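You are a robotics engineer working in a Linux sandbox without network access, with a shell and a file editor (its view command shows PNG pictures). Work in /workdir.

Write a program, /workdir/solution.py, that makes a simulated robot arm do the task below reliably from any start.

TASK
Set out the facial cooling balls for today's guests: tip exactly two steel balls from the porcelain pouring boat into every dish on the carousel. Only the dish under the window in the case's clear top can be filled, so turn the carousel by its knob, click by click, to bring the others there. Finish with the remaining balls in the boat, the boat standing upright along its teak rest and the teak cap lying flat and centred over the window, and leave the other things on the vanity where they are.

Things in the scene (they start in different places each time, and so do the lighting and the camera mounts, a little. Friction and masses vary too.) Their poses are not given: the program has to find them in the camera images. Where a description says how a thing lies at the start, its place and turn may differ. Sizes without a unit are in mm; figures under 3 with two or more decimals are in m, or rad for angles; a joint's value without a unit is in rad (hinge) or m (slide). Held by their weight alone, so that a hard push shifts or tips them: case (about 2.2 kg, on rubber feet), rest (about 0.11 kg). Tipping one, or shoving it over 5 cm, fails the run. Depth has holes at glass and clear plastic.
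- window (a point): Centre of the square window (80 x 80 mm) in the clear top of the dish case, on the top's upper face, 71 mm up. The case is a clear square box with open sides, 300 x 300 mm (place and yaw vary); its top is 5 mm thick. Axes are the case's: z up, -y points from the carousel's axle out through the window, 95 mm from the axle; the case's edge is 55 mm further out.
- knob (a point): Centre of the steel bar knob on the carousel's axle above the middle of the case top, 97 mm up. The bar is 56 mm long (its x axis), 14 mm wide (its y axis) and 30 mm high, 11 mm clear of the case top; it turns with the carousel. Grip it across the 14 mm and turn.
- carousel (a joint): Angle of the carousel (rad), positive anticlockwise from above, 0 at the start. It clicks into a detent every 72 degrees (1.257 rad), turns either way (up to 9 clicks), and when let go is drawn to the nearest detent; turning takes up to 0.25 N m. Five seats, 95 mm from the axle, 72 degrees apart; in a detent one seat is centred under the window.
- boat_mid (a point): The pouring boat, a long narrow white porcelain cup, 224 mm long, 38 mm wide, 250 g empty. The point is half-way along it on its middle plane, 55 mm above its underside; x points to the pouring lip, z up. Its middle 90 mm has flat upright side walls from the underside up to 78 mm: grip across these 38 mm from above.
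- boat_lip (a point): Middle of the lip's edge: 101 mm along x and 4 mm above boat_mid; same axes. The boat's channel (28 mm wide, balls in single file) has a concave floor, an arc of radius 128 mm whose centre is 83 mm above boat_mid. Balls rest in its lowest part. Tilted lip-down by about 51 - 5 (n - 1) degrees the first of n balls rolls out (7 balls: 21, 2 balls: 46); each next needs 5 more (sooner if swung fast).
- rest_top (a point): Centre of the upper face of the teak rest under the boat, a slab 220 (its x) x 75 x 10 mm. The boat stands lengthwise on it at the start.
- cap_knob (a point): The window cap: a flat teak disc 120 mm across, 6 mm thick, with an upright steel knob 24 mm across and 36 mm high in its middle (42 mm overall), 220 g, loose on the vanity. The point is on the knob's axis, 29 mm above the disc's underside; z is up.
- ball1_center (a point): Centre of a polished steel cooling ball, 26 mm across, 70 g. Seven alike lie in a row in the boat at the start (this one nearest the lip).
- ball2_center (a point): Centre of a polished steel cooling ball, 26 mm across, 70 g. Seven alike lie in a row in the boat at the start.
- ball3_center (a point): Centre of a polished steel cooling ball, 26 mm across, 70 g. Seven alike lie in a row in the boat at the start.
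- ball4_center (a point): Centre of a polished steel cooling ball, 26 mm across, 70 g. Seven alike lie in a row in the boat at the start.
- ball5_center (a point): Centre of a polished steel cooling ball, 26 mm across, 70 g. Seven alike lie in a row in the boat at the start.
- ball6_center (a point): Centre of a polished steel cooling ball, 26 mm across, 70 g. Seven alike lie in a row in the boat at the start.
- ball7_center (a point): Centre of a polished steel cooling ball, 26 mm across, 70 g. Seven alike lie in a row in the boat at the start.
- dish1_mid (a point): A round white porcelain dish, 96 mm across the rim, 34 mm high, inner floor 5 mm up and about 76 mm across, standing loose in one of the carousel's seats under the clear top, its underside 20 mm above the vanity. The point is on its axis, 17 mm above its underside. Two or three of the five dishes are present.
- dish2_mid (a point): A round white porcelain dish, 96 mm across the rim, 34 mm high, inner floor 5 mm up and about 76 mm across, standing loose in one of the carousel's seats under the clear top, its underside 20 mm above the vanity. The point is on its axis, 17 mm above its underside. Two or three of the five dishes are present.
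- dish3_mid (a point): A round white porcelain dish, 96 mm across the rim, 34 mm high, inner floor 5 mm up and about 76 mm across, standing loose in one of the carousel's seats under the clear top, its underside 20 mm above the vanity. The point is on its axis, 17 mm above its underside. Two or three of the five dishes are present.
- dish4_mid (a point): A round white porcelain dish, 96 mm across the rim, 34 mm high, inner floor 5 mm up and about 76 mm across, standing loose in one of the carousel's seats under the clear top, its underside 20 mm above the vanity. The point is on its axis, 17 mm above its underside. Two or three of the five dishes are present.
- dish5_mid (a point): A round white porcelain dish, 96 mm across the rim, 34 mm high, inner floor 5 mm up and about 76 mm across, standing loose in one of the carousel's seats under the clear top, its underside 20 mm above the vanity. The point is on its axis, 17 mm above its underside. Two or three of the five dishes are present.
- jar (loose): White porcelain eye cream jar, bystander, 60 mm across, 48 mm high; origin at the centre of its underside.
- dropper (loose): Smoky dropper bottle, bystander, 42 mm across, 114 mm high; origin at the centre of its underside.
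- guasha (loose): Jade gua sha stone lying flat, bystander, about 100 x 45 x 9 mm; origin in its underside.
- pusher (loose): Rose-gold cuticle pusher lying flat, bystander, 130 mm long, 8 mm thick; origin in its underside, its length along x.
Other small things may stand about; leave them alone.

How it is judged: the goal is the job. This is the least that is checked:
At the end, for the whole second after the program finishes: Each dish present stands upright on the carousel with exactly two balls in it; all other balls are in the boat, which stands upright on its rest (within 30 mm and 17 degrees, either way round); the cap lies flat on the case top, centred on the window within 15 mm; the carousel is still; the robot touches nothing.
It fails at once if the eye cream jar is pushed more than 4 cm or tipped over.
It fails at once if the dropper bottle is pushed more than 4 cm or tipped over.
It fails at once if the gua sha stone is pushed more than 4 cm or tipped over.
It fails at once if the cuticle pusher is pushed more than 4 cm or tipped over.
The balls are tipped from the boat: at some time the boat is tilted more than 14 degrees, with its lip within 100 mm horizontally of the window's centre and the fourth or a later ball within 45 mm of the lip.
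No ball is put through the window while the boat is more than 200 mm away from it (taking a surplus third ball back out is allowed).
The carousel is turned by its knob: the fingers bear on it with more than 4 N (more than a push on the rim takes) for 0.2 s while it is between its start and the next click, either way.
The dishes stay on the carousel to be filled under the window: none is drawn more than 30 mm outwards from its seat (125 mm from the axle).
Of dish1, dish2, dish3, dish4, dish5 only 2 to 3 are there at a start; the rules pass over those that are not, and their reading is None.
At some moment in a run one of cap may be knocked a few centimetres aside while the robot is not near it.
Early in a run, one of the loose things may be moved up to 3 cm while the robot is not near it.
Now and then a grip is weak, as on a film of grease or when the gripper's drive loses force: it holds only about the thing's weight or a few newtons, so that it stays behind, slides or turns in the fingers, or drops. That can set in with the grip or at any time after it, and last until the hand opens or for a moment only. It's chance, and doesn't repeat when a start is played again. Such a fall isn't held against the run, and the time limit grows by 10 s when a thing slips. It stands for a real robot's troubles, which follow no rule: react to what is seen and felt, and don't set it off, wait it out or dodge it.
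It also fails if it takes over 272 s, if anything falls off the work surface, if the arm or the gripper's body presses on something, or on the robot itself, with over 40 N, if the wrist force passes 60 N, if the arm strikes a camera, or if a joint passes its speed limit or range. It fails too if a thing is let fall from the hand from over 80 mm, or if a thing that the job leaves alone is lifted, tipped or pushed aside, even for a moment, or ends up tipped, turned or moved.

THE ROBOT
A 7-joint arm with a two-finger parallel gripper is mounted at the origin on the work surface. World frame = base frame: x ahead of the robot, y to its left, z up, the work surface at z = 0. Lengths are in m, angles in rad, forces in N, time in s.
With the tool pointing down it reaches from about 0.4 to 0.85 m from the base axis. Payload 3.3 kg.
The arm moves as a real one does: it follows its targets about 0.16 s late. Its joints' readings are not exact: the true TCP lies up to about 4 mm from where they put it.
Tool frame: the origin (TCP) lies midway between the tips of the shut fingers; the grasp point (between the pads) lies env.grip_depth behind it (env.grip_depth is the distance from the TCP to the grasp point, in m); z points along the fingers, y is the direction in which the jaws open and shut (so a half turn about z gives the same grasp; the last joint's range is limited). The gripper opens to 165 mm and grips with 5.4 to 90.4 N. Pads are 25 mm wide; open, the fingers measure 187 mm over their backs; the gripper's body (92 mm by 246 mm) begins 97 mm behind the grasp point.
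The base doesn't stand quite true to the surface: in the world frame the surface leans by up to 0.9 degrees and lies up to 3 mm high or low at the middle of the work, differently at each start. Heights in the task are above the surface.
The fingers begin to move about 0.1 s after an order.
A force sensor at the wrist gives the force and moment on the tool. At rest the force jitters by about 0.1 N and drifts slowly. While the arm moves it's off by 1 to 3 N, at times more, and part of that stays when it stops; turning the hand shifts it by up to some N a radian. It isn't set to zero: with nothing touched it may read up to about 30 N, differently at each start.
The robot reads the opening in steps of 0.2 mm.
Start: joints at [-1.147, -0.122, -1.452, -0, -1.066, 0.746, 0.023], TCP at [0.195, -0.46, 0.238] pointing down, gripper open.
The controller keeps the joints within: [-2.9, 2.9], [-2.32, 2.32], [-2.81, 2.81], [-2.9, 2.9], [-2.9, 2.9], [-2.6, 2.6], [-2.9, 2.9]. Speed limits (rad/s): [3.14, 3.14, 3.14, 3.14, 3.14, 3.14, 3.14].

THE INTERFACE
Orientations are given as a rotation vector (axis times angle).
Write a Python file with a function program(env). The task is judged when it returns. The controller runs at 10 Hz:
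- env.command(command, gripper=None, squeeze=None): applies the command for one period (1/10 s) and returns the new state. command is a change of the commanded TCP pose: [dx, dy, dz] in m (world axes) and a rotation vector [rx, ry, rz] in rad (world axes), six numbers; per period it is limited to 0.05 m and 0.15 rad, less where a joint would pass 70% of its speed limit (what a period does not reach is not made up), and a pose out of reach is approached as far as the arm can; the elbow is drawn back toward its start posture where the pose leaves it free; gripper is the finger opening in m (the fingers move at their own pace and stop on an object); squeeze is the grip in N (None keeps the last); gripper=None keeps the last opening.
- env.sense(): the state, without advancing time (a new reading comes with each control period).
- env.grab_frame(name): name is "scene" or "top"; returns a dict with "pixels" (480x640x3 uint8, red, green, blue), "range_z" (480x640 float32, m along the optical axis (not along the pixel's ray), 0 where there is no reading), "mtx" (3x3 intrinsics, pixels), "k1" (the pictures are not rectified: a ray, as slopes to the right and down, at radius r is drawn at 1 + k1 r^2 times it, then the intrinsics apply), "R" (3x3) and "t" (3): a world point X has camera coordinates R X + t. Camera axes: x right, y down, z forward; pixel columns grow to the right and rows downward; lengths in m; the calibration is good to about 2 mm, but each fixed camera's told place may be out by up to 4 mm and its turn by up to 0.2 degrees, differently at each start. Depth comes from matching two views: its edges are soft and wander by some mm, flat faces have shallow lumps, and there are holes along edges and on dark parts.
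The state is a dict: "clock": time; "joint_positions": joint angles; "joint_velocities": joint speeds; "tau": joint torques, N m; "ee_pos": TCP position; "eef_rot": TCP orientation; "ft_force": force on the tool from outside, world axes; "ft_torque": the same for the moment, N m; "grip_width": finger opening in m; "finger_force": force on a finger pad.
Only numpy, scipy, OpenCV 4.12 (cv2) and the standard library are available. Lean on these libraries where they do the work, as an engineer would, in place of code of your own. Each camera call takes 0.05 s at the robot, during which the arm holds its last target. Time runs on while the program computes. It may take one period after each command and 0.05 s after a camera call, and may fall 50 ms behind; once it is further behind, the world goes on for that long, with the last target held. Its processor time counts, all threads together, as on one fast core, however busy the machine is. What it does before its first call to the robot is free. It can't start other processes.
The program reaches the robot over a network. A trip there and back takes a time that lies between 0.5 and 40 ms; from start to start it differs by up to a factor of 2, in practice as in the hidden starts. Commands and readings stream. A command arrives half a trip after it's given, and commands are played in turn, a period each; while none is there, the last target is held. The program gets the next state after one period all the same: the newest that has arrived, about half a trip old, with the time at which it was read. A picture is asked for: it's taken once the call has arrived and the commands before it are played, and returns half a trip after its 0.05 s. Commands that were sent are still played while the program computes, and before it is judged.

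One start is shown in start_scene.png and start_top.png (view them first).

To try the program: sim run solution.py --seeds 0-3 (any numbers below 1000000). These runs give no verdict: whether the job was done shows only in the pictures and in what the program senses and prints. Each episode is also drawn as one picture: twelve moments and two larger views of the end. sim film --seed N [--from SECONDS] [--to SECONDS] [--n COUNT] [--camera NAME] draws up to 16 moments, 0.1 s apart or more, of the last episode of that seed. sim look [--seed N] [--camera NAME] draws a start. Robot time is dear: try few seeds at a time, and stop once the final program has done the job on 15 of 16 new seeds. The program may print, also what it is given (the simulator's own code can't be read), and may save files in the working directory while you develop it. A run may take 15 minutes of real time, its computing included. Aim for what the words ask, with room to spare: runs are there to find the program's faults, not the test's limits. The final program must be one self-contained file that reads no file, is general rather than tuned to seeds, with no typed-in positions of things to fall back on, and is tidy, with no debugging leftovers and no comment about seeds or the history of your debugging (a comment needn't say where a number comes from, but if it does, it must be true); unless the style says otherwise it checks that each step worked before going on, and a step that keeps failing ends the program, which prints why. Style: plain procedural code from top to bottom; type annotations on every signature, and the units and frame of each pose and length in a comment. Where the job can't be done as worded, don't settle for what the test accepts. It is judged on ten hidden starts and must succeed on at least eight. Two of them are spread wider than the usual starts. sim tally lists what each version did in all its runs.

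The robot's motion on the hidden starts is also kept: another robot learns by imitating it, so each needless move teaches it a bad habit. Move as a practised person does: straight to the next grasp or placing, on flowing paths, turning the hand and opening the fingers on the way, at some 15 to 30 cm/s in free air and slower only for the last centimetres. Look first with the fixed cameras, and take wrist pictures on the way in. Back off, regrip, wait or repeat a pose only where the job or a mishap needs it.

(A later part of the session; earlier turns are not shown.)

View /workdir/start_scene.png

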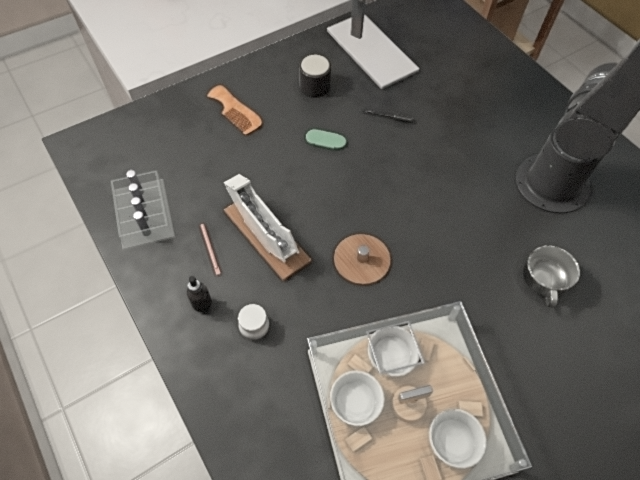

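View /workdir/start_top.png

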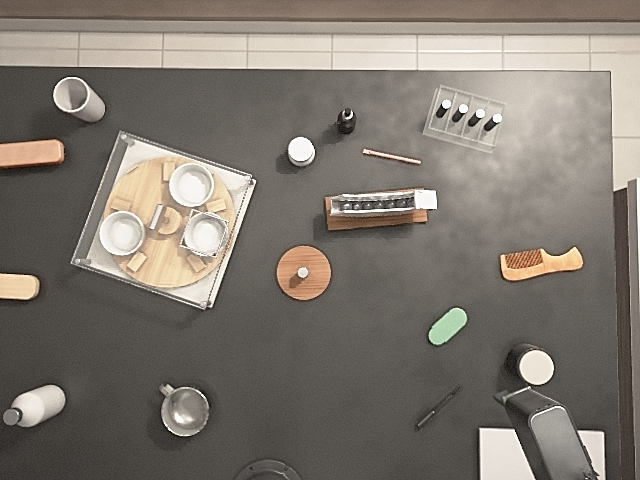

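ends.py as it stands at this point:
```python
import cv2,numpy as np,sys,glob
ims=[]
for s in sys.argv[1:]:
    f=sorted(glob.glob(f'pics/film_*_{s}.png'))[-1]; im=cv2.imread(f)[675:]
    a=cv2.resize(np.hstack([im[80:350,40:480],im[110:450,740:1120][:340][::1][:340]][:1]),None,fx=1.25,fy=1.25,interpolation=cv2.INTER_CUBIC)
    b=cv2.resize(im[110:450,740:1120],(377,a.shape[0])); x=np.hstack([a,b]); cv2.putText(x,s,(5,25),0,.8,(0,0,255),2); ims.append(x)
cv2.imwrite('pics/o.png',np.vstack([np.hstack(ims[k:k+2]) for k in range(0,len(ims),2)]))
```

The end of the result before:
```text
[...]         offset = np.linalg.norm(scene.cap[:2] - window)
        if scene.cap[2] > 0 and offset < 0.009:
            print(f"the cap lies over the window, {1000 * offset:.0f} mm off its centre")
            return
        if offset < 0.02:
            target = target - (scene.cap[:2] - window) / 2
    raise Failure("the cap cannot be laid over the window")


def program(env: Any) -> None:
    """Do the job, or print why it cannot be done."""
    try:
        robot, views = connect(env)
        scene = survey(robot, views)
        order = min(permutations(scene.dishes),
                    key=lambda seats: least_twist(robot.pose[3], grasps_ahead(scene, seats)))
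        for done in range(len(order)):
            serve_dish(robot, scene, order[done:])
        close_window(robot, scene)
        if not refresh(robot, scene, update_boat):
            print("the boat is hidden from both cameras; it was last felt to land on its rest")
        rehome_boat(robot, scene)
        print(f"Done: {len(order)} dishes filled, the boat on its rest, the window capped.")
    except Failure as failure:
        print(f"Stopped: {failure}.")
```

```bash
cd /workdir && sim run solution.py --seeds 400-407 2>&1 | tail -80; sim tally | tail -2; python3 ends.py 400 401 402 403 404 405 406 407
```

```text
seed 400: ran (67.39 s)
  peaks (forces smoothed over 0.04 s; joint_speed as a share of its limit): {'wrist_N': 13.67, 'joint_speed': 0.57}
  printed:
    the dish in seat 4 has its 2 balls
    the dish in seat 1 has its 2 balls
    the dish in seat 2 has its 2 balls
    the cap lies over the window, 0 mm off its centre
    Done: 3 dishes filled, the boat on its rest, the window capped.
seed 401: ran (58.97 s)
  peaks (forces smoothed over 0.04 s; joint_speed as a share of its limit): {'wrist_N': 18.55, 'joint_speed': 0.41}
  printed:
    the dish in seat 0 has its 2 balls
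    the dish in seat 4 has its 2 balls
    the dish in seat 1 has its 2 balls
    the cap lies over the window, 2 mm off its centre
    Done: 3 dishes filled, the boat on its rest, the window capped.
seed 402: ran (46.48 s)
  peaks (forces smoothed over 0.04 s; joint_speed as a share of its limit): {'wrist_N': 17.94, 'joint_speed': 0.39}
  printed:
    the dish in seat 0 has its 2 balls
    the dish in seat 1 has its 2 balls
    the cap lies over the window, 4 mm off its centre
    Done: 2 dishes filled, the boat on its rest, the window capped.
seed 403: ran (64.43 s)
  peaks (forces smoothed over 0.04 s; joint_speed as a share of its limit): {'wrist_N': 18.98, 'joint_speed': 0.51}
  printed:
    the grip on the boat gave way
    the dish in seat 0 has its 2 balls
    the dish in seat 4 has its 2 balls
    the dish in seat 3 has its 2 balls
    the cap lies over the window, 5 mm off its centre
    Done: 3 dishes filled, the boat on its rest, the window capped.
seed 404: ran (49.78 s)
  peaks (forces smoothed over 0.04 s; joint_speed as a share of its limit): {'wrist_N': 15.83, 'joint_speed': 0.41}
  printed:
    the dish in seat 2 has its 2 balls
    the dish in seat 3 has its 2 balls
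    the cap lies over the window, 2 mm off its centre
    Done: 2 dishes filled, the boat on its rest, the window capped.
seed 405: ran (68.16 s)
  peaks (forces smoothed over 0.04 s; joint_speed as a share of its limit): {'wrist_N': 15.43, 'joint_speed': 0.46}
  printed:
    the dish in seat 0 has its 2 balls
    the dish in seat 4 has its 2 balls
    the grip on the boat gave way
    the boat shifted in the hand
    the dish in seat 3 has its 2 balls
    the cap lies over the window, 5 mm off its centre
    Done: 3 dishes filled, the boat on its rest, the window capped.
seed 406: ran (80.8 s)
  peaks (forces smoothed over 0.04 s; joint_speed as a share of its limit): {'wrist_N': 18.18, 'joint_speed': 0.56}
  printed:
    the dish in seat 4 has its 2 balls
    the dish in seat 1 has its 2 balls
    the dish is seen to hold 1 balls, not 2
    the grip on the boat gave way
    the boat shifted in the hand
    the dish in seat 2 has its 2 balls
    the cap lies over the window, 0 mm off its centre
    Done: 3 dishes filled, the boat on its rest, the window capped.
seed 407: ran (65.9 s)
  peaks (forces smoothed over 0.04 s; joint_speed as a share of its limit): {'wrist_N': 17.65, 'joint_speed': 0.47}
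  printed:
    the dish in seat 0 has its 2 balls
    the grip on the boat gave way
    the dish in seat 1 has its 2 balls
    the dish in seat 4 has its 2 balls
    the cap lies over the window, 5 mm off its centre
    Done: 3 dishes filled, the boat on its rest, the window capped.
seed 400 drawn, picture: /workdir/pics/film_72_400.png
seed 401 drawn, picture: /workdir/pics/film_72_401.png
seed 402 drawn, picture: /workdir/pics/film_72_402.png
seed 403 drawn, picture: /workdir/pics/film_72_403.png
seed 404 drawn, picture: /workdir/pics/film_72_404.png
seed 405 drawn, picture: /workdir/pics/film_72_405.png
seed 406 drawn, picture: /workdir/pics/film_72_406.png
seed 407 drawn, picture: /workdir/pics/film_72_407.png
8 run
version 12, dev_dbg.py: 4 runs, on seeds 300-303; peak wrist force 19 N, highest fall 70 mm, largest shift of a thing to be left alone 0 mm
version 13, solution.py as it stands: 8 runs, on seeds 400-407; peak wrist force 19 N, highest fall 74 mm, largest shift of a thing to be left alone 0 mm
```

View /workdir/pics/o.png

View /workdir/pics/film_72_406.png

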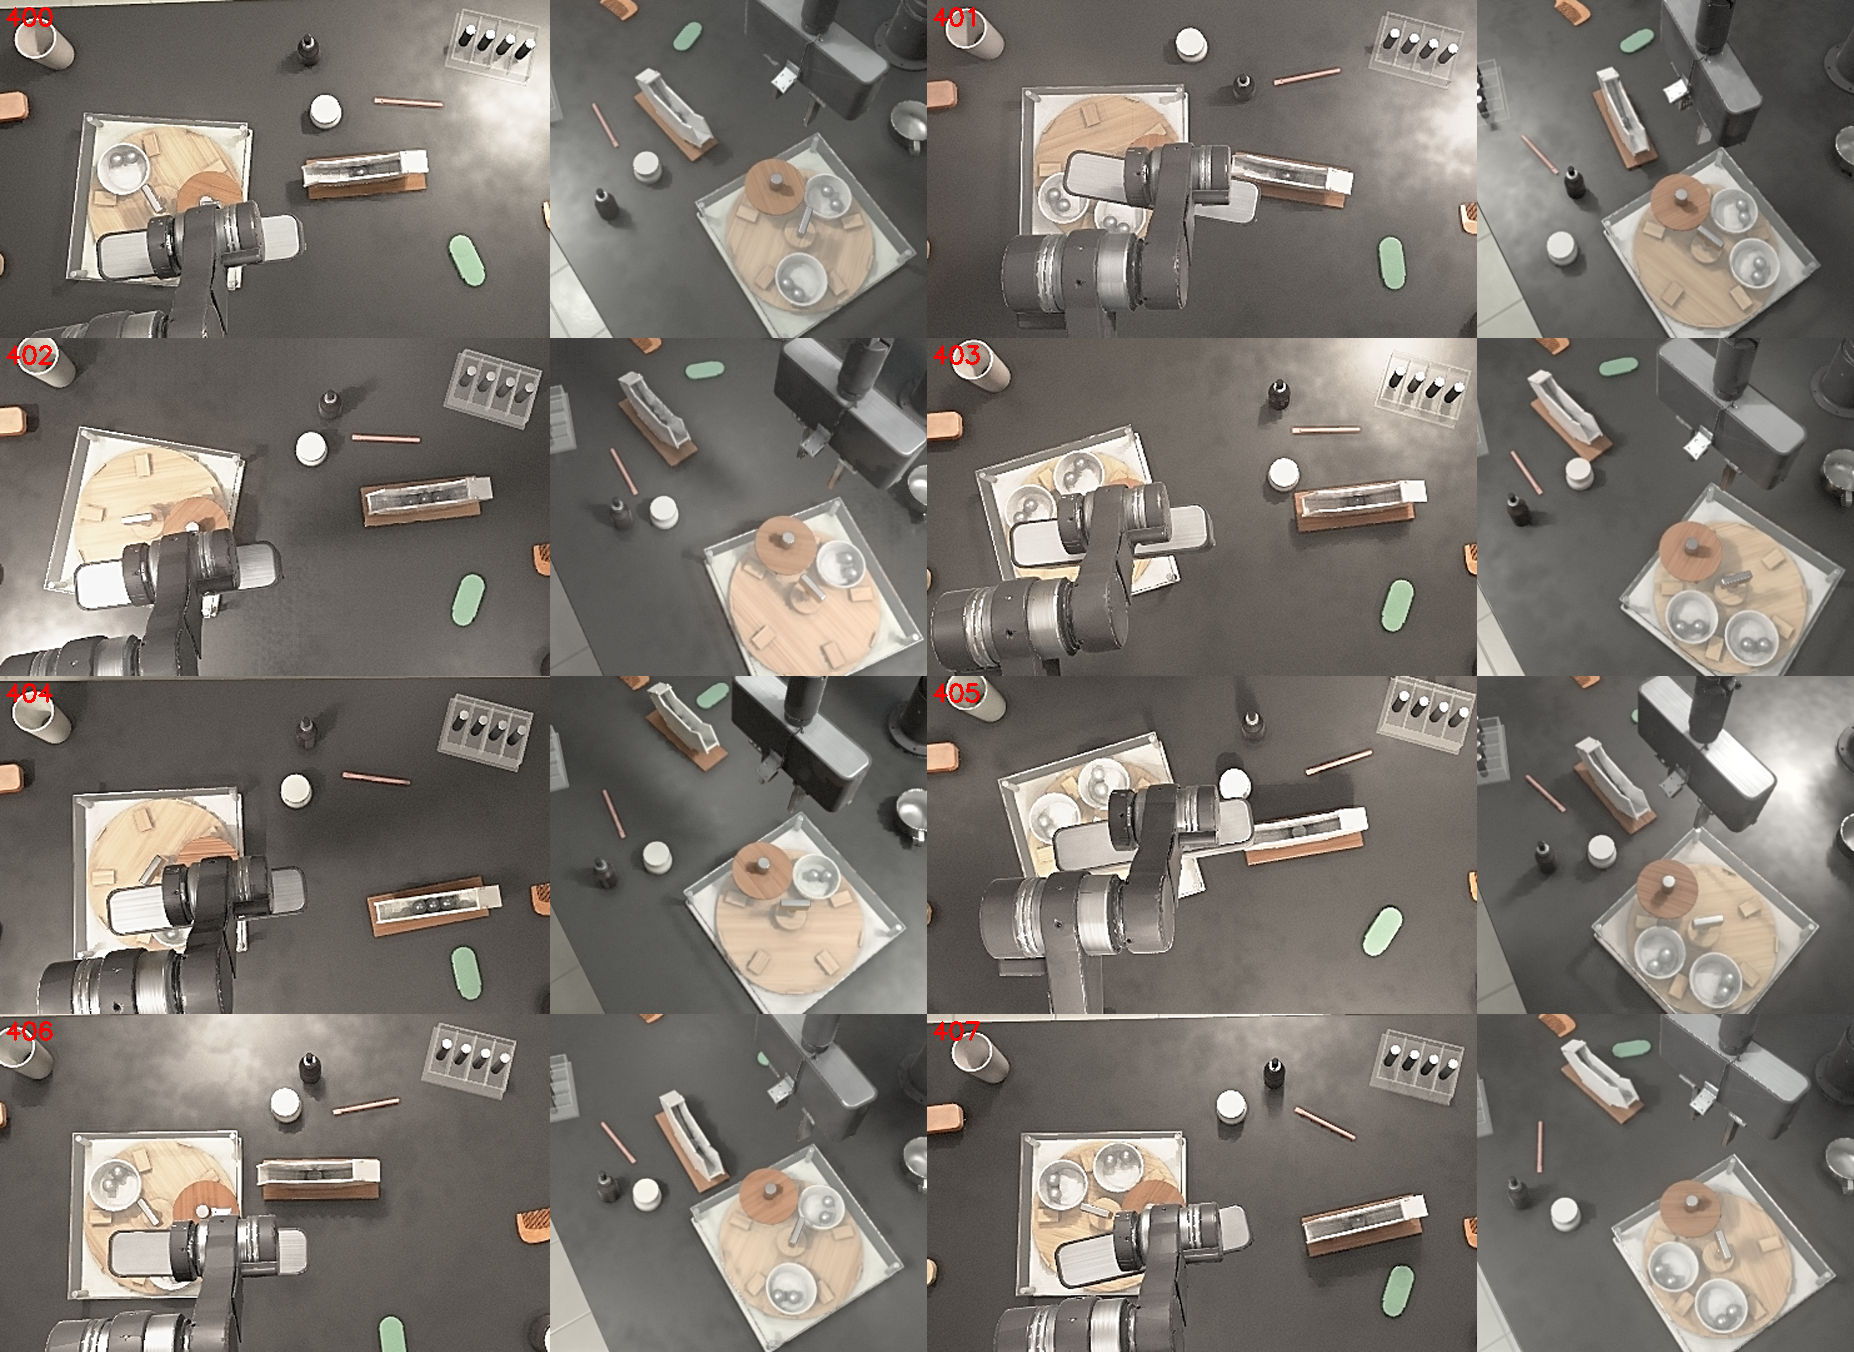

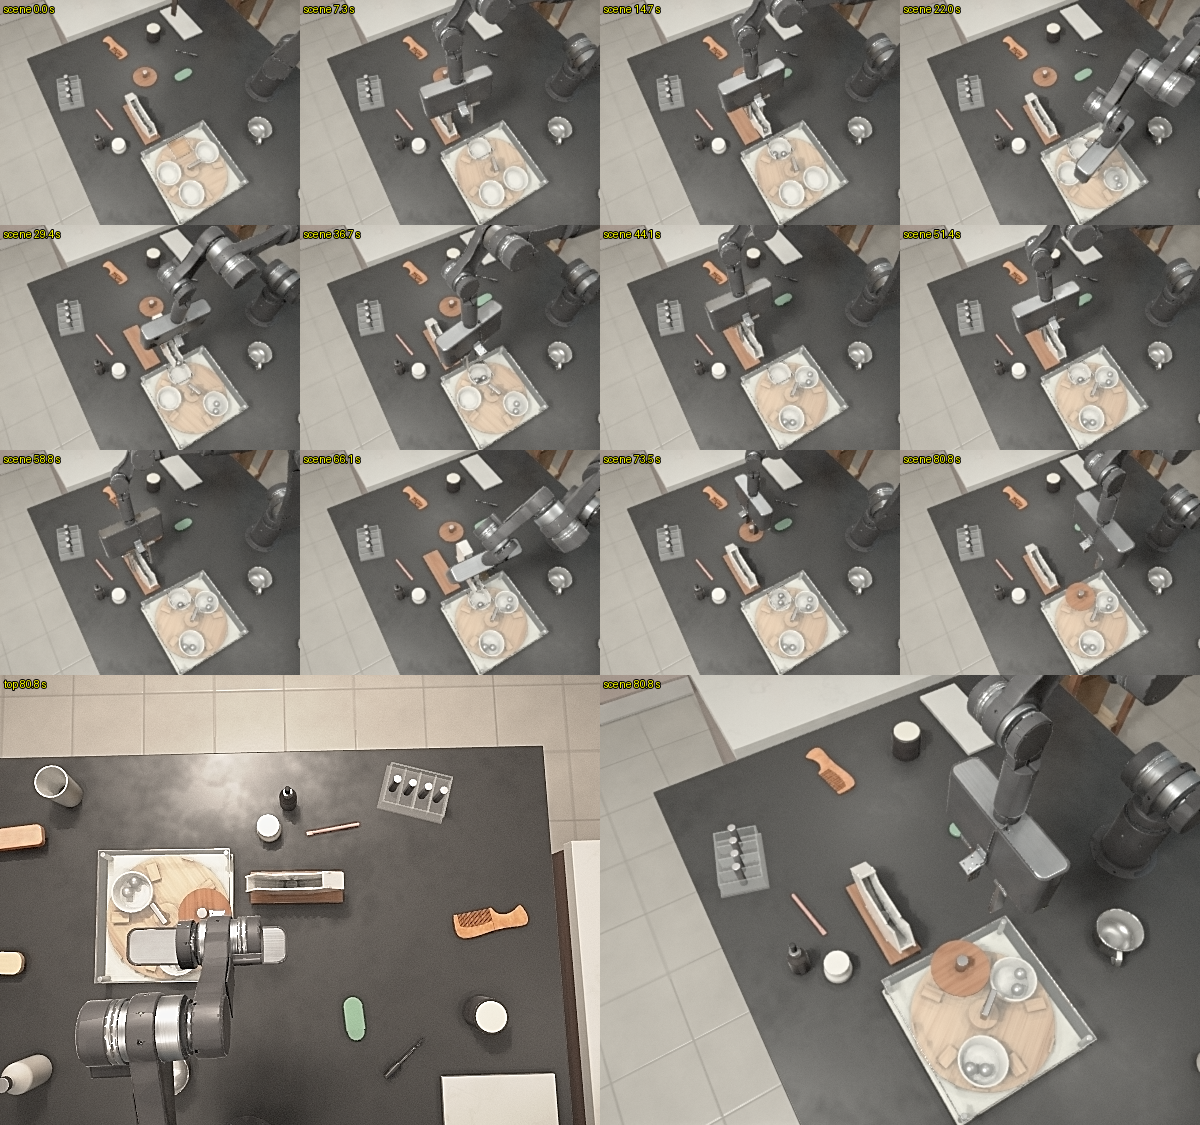

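```bash
cd /workdir && sim run solution.py --seeds 408-415 2>&1 | grep -v drawn | tail -80; sim tally | tail -1; python3 ends.py 408 409 410 411 412 413 414 415
```

```text
seed 408: ran (51.4 s)
  peaks (forces smoothed over 0.04 s; joint_speed as a share of its limit): {'wrist_N': 15.55, 'joint_speed': 0.57}
  printed:
    the dish in seat 1 has its 2 balls
    the dish in seat 3 has its 2 balls
    the cap lies over the window, 2 mm off its centre
    Done: 2 dishes filled, the boat on its rest, the window capped.
seed 409: ran (48.49 s)
  peaks (forces smoothed over 0.04 s; joint_speed as a share of its limit): {'wrist_N': 12.65, 'joint_speed': 0.41}
  printed:
    the dish in seat 0 has its 2 balls
    the dish in seat 2 has its 2 balls
    the grip on the cap gave way
    the cap lies over the window, 3 mm off its centre
    Done: 2 dishes filled, the boat on its rest, the window capped.
seed 410: ran (43.55 s)
  peaks (forces smoothed over 0.04 s; joint_speed as a share of its limit): {'wrist_N': 13.18, 'joint_speed': 0.51}
  printed:
    the dish is seen to hold 2 balls, not 1
    the dish in seat 0 has its 2 balls
    the dish in seat 4 has its 2 balls
    the cap lies over the window, 1 mm off its centre
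    Done: 2 dishes filled, the boat on its rest, the window capped.
seed 411: ran (62.89 s)
  peaks (forces smoothed over 0.04 s; joint_speed as a share of its limit): {'wrist_N': 12.01, 'joint_speed': 0.58}
  printed:
    the dish in seat 0 has its 2 balls
    the dish in seat 1 has its 2 balls
    the dish in seat 3 has its 2 balls
    the cap lies over the window, 2 mm off its centre
    Done: 3 dishes filled, the boat on its rest, the window capped.
seed 412: ran (67.27 s)
  peaks (forces smoothed over 0.04 s; joint_speed as a share of its limit): {'wrist_N': 19.32, 'joint_speed': 0.46}
  printed:
    the dish in seat 0 has its 2 balls
    the dish in seat 4 has its 2 balls
    the dish in seat 3 has its 2 balls
    the grip on the cap gave way
    the cap lies over the window, 1 mm off its centre
    Done: 3 dishes filled, the boat on its rest, the window capped.
seed 413: ran (48.76 s)
  peaks (forces smoothed over 0.04 s; joint_speed as a share of its limit): {'wrist_N': 21.71, 'joint_speed': 0.41}
  printed:
    the dish in seat 4 has its 2 balls
    the dish in seat 3 has its 2 balls
    the cap lies over the window, 2 mm off its centre
    Done: 2 dishes filled, the boat on its rest, the window capped.
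seed 414: ran (62.23 s)
  peaks (forces smoothed over 0.04 s; joint_speed as a share of its limit): {'wrist_N': 16.01, 'joint_speed': 0.57}
  printed:
    the dish in seat 0 has its 2 balls
    the grip on the boat gave way
    the dish in seat 1 has its 2 balls
    the dish in seat 2 has its 2 balls
    the cap lies over the window, 7 mm off its centre
    Done: 3 dishes filled, the boat on its rest, the window capped.
seed 415: ran (75.61 s)
  peaks (forces smoothed over 0.04 s; joint_speed as a share of its limit): {'wrist_N': 14.84, 'joint_speed': 0.39}
  printed:
    the dish in seat 4 has its 2 balls
    the dish in seat 1 has its 2 balls
    the dish in seat 2 has its 2 balls
    the cap lies over the window, 1 mm off its centre
    Done: 3 dishes filled, the boat on its rest, the window capped.
8 run
version 13, solution.py as it stands: 16 runs, on seeds 400-415; peak wrist force 22 N, highest fall 75 mm, largest shift of a thing to be left alone 0 mm
```

View /workdir/pics/o.png

```bash
cd /workdir && ls pics | grep -E '_41[0-5]'; grep -niE 'dbg|seed|debug' solution.py; awk 'length>120' solution.py | wc -l; sim tally
```

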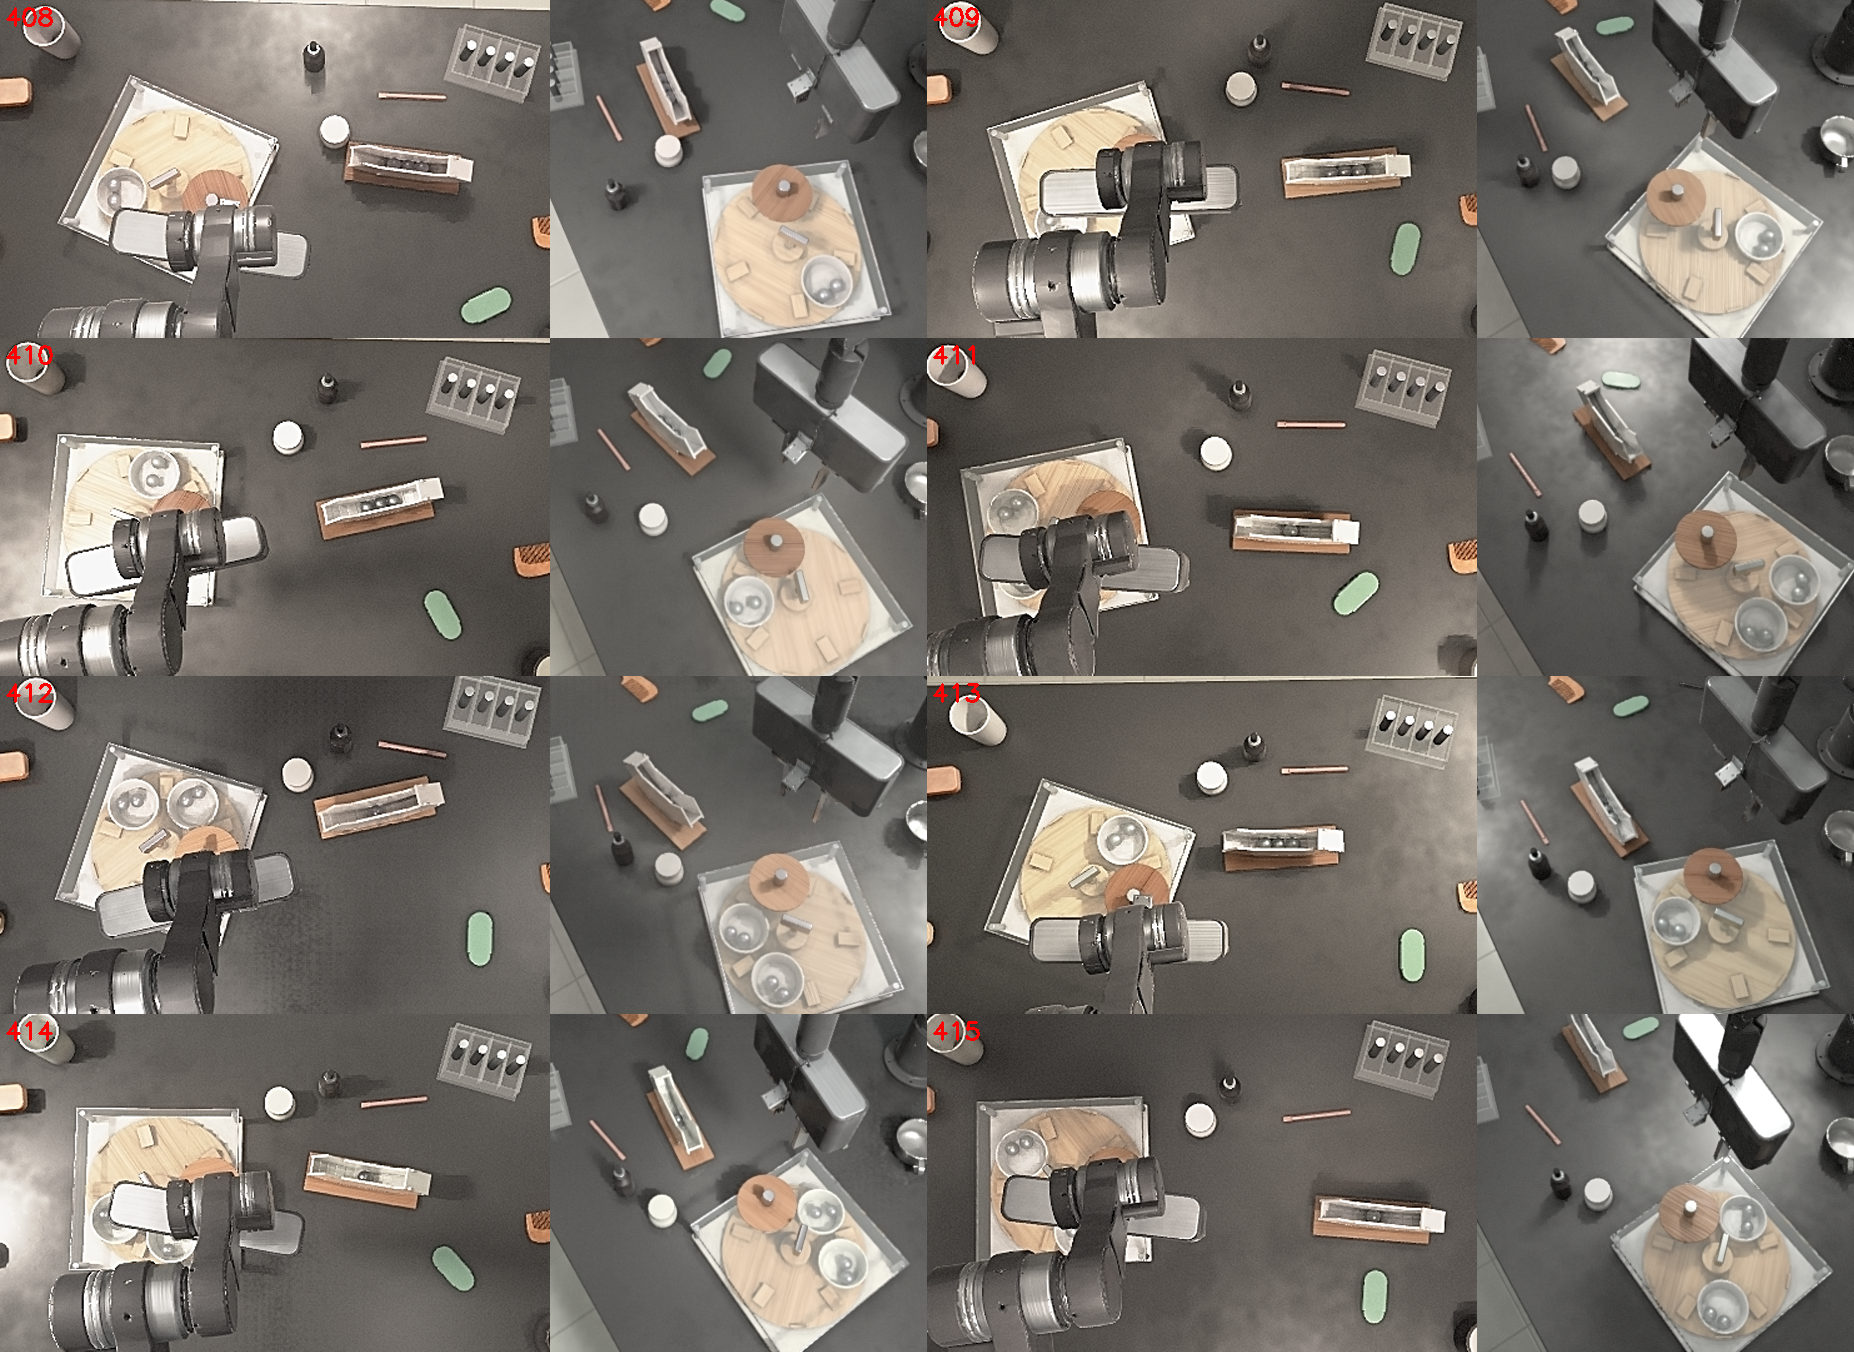

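```text
film_80_410.png
film_80_411.png
film_80_412.png
film_80_413.png
film_80_414.png
film_80_415.png
0
versions 1-1: 4 runs
version 2, cap.py: 12 runs, on seeds 4-15; peak wrist force 0 N, highest fall 0 mm, largest shift of a thing to be left alone 0 mm
version 3, dev_e1.py: 2 runs, on seeds 3-4; peak wrist force 10 N, highest fall 93 mm, largest shift of a thing to be left alone 0 mm
version 4, dev_solution.py: 4 runs, on seeds 0-3; peak wrist force 22 N, highest fall 96 mm, largest shift of a thing to be left alone 0 mm
version 5, dev_solution.py: 4 runs, on seeds 5-8; peak wrist force 20 N, highest fall 93 mm, largest shift of a thing to be left alone 25 mm
version 6, dev_solution.py: 4 runs, on seeds 6-9; peak wrist force 61 N, highest fall 88 mm, largest shift of a thing to be left alone 0 mm
version 7, dev_i1.py: 2 runs, on seeds 13-14; peak wrist force 15 N, highest fall 82 mm, largest shift of a thing to be left alone 3 mm
version 8, dev_i2.py: 2 runs, on seeds 10-11; peak wrist force 27 N, highest fall 95 mm, largest shift of a thing to be left alone 0 mm
version 9, dev_i3.py: 2 runs, on seeds 11-12; peak wrist force 22 N, highest fall 91 mm, largest shift of a thing to be left alone 0 mm
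version 10, solution.py: 8 runs, on seeds 100-107; peak wrist force 21 N, highest fall 95 mm, largest shift of a thing to be left alone 0 mm
version 11, solution.py: 16 runs, on seeds 200-215; peak wrist force 30 N, highest fall 96 mm, largest shift of a thing to be left alone 0 mm
version 12, dev_dbg.py: 4 runs, on seeds 300-303; peak wrist force 19 N, highest fall 70 mm, largest shift of a thing to be left alone 0 mm
version 13, solution.py as it stands: 16 runs, on seeds 400-415; peak wrist force 22 N, highest fall 75 mm, largest shift of a thing to be left alone 0 mm
```

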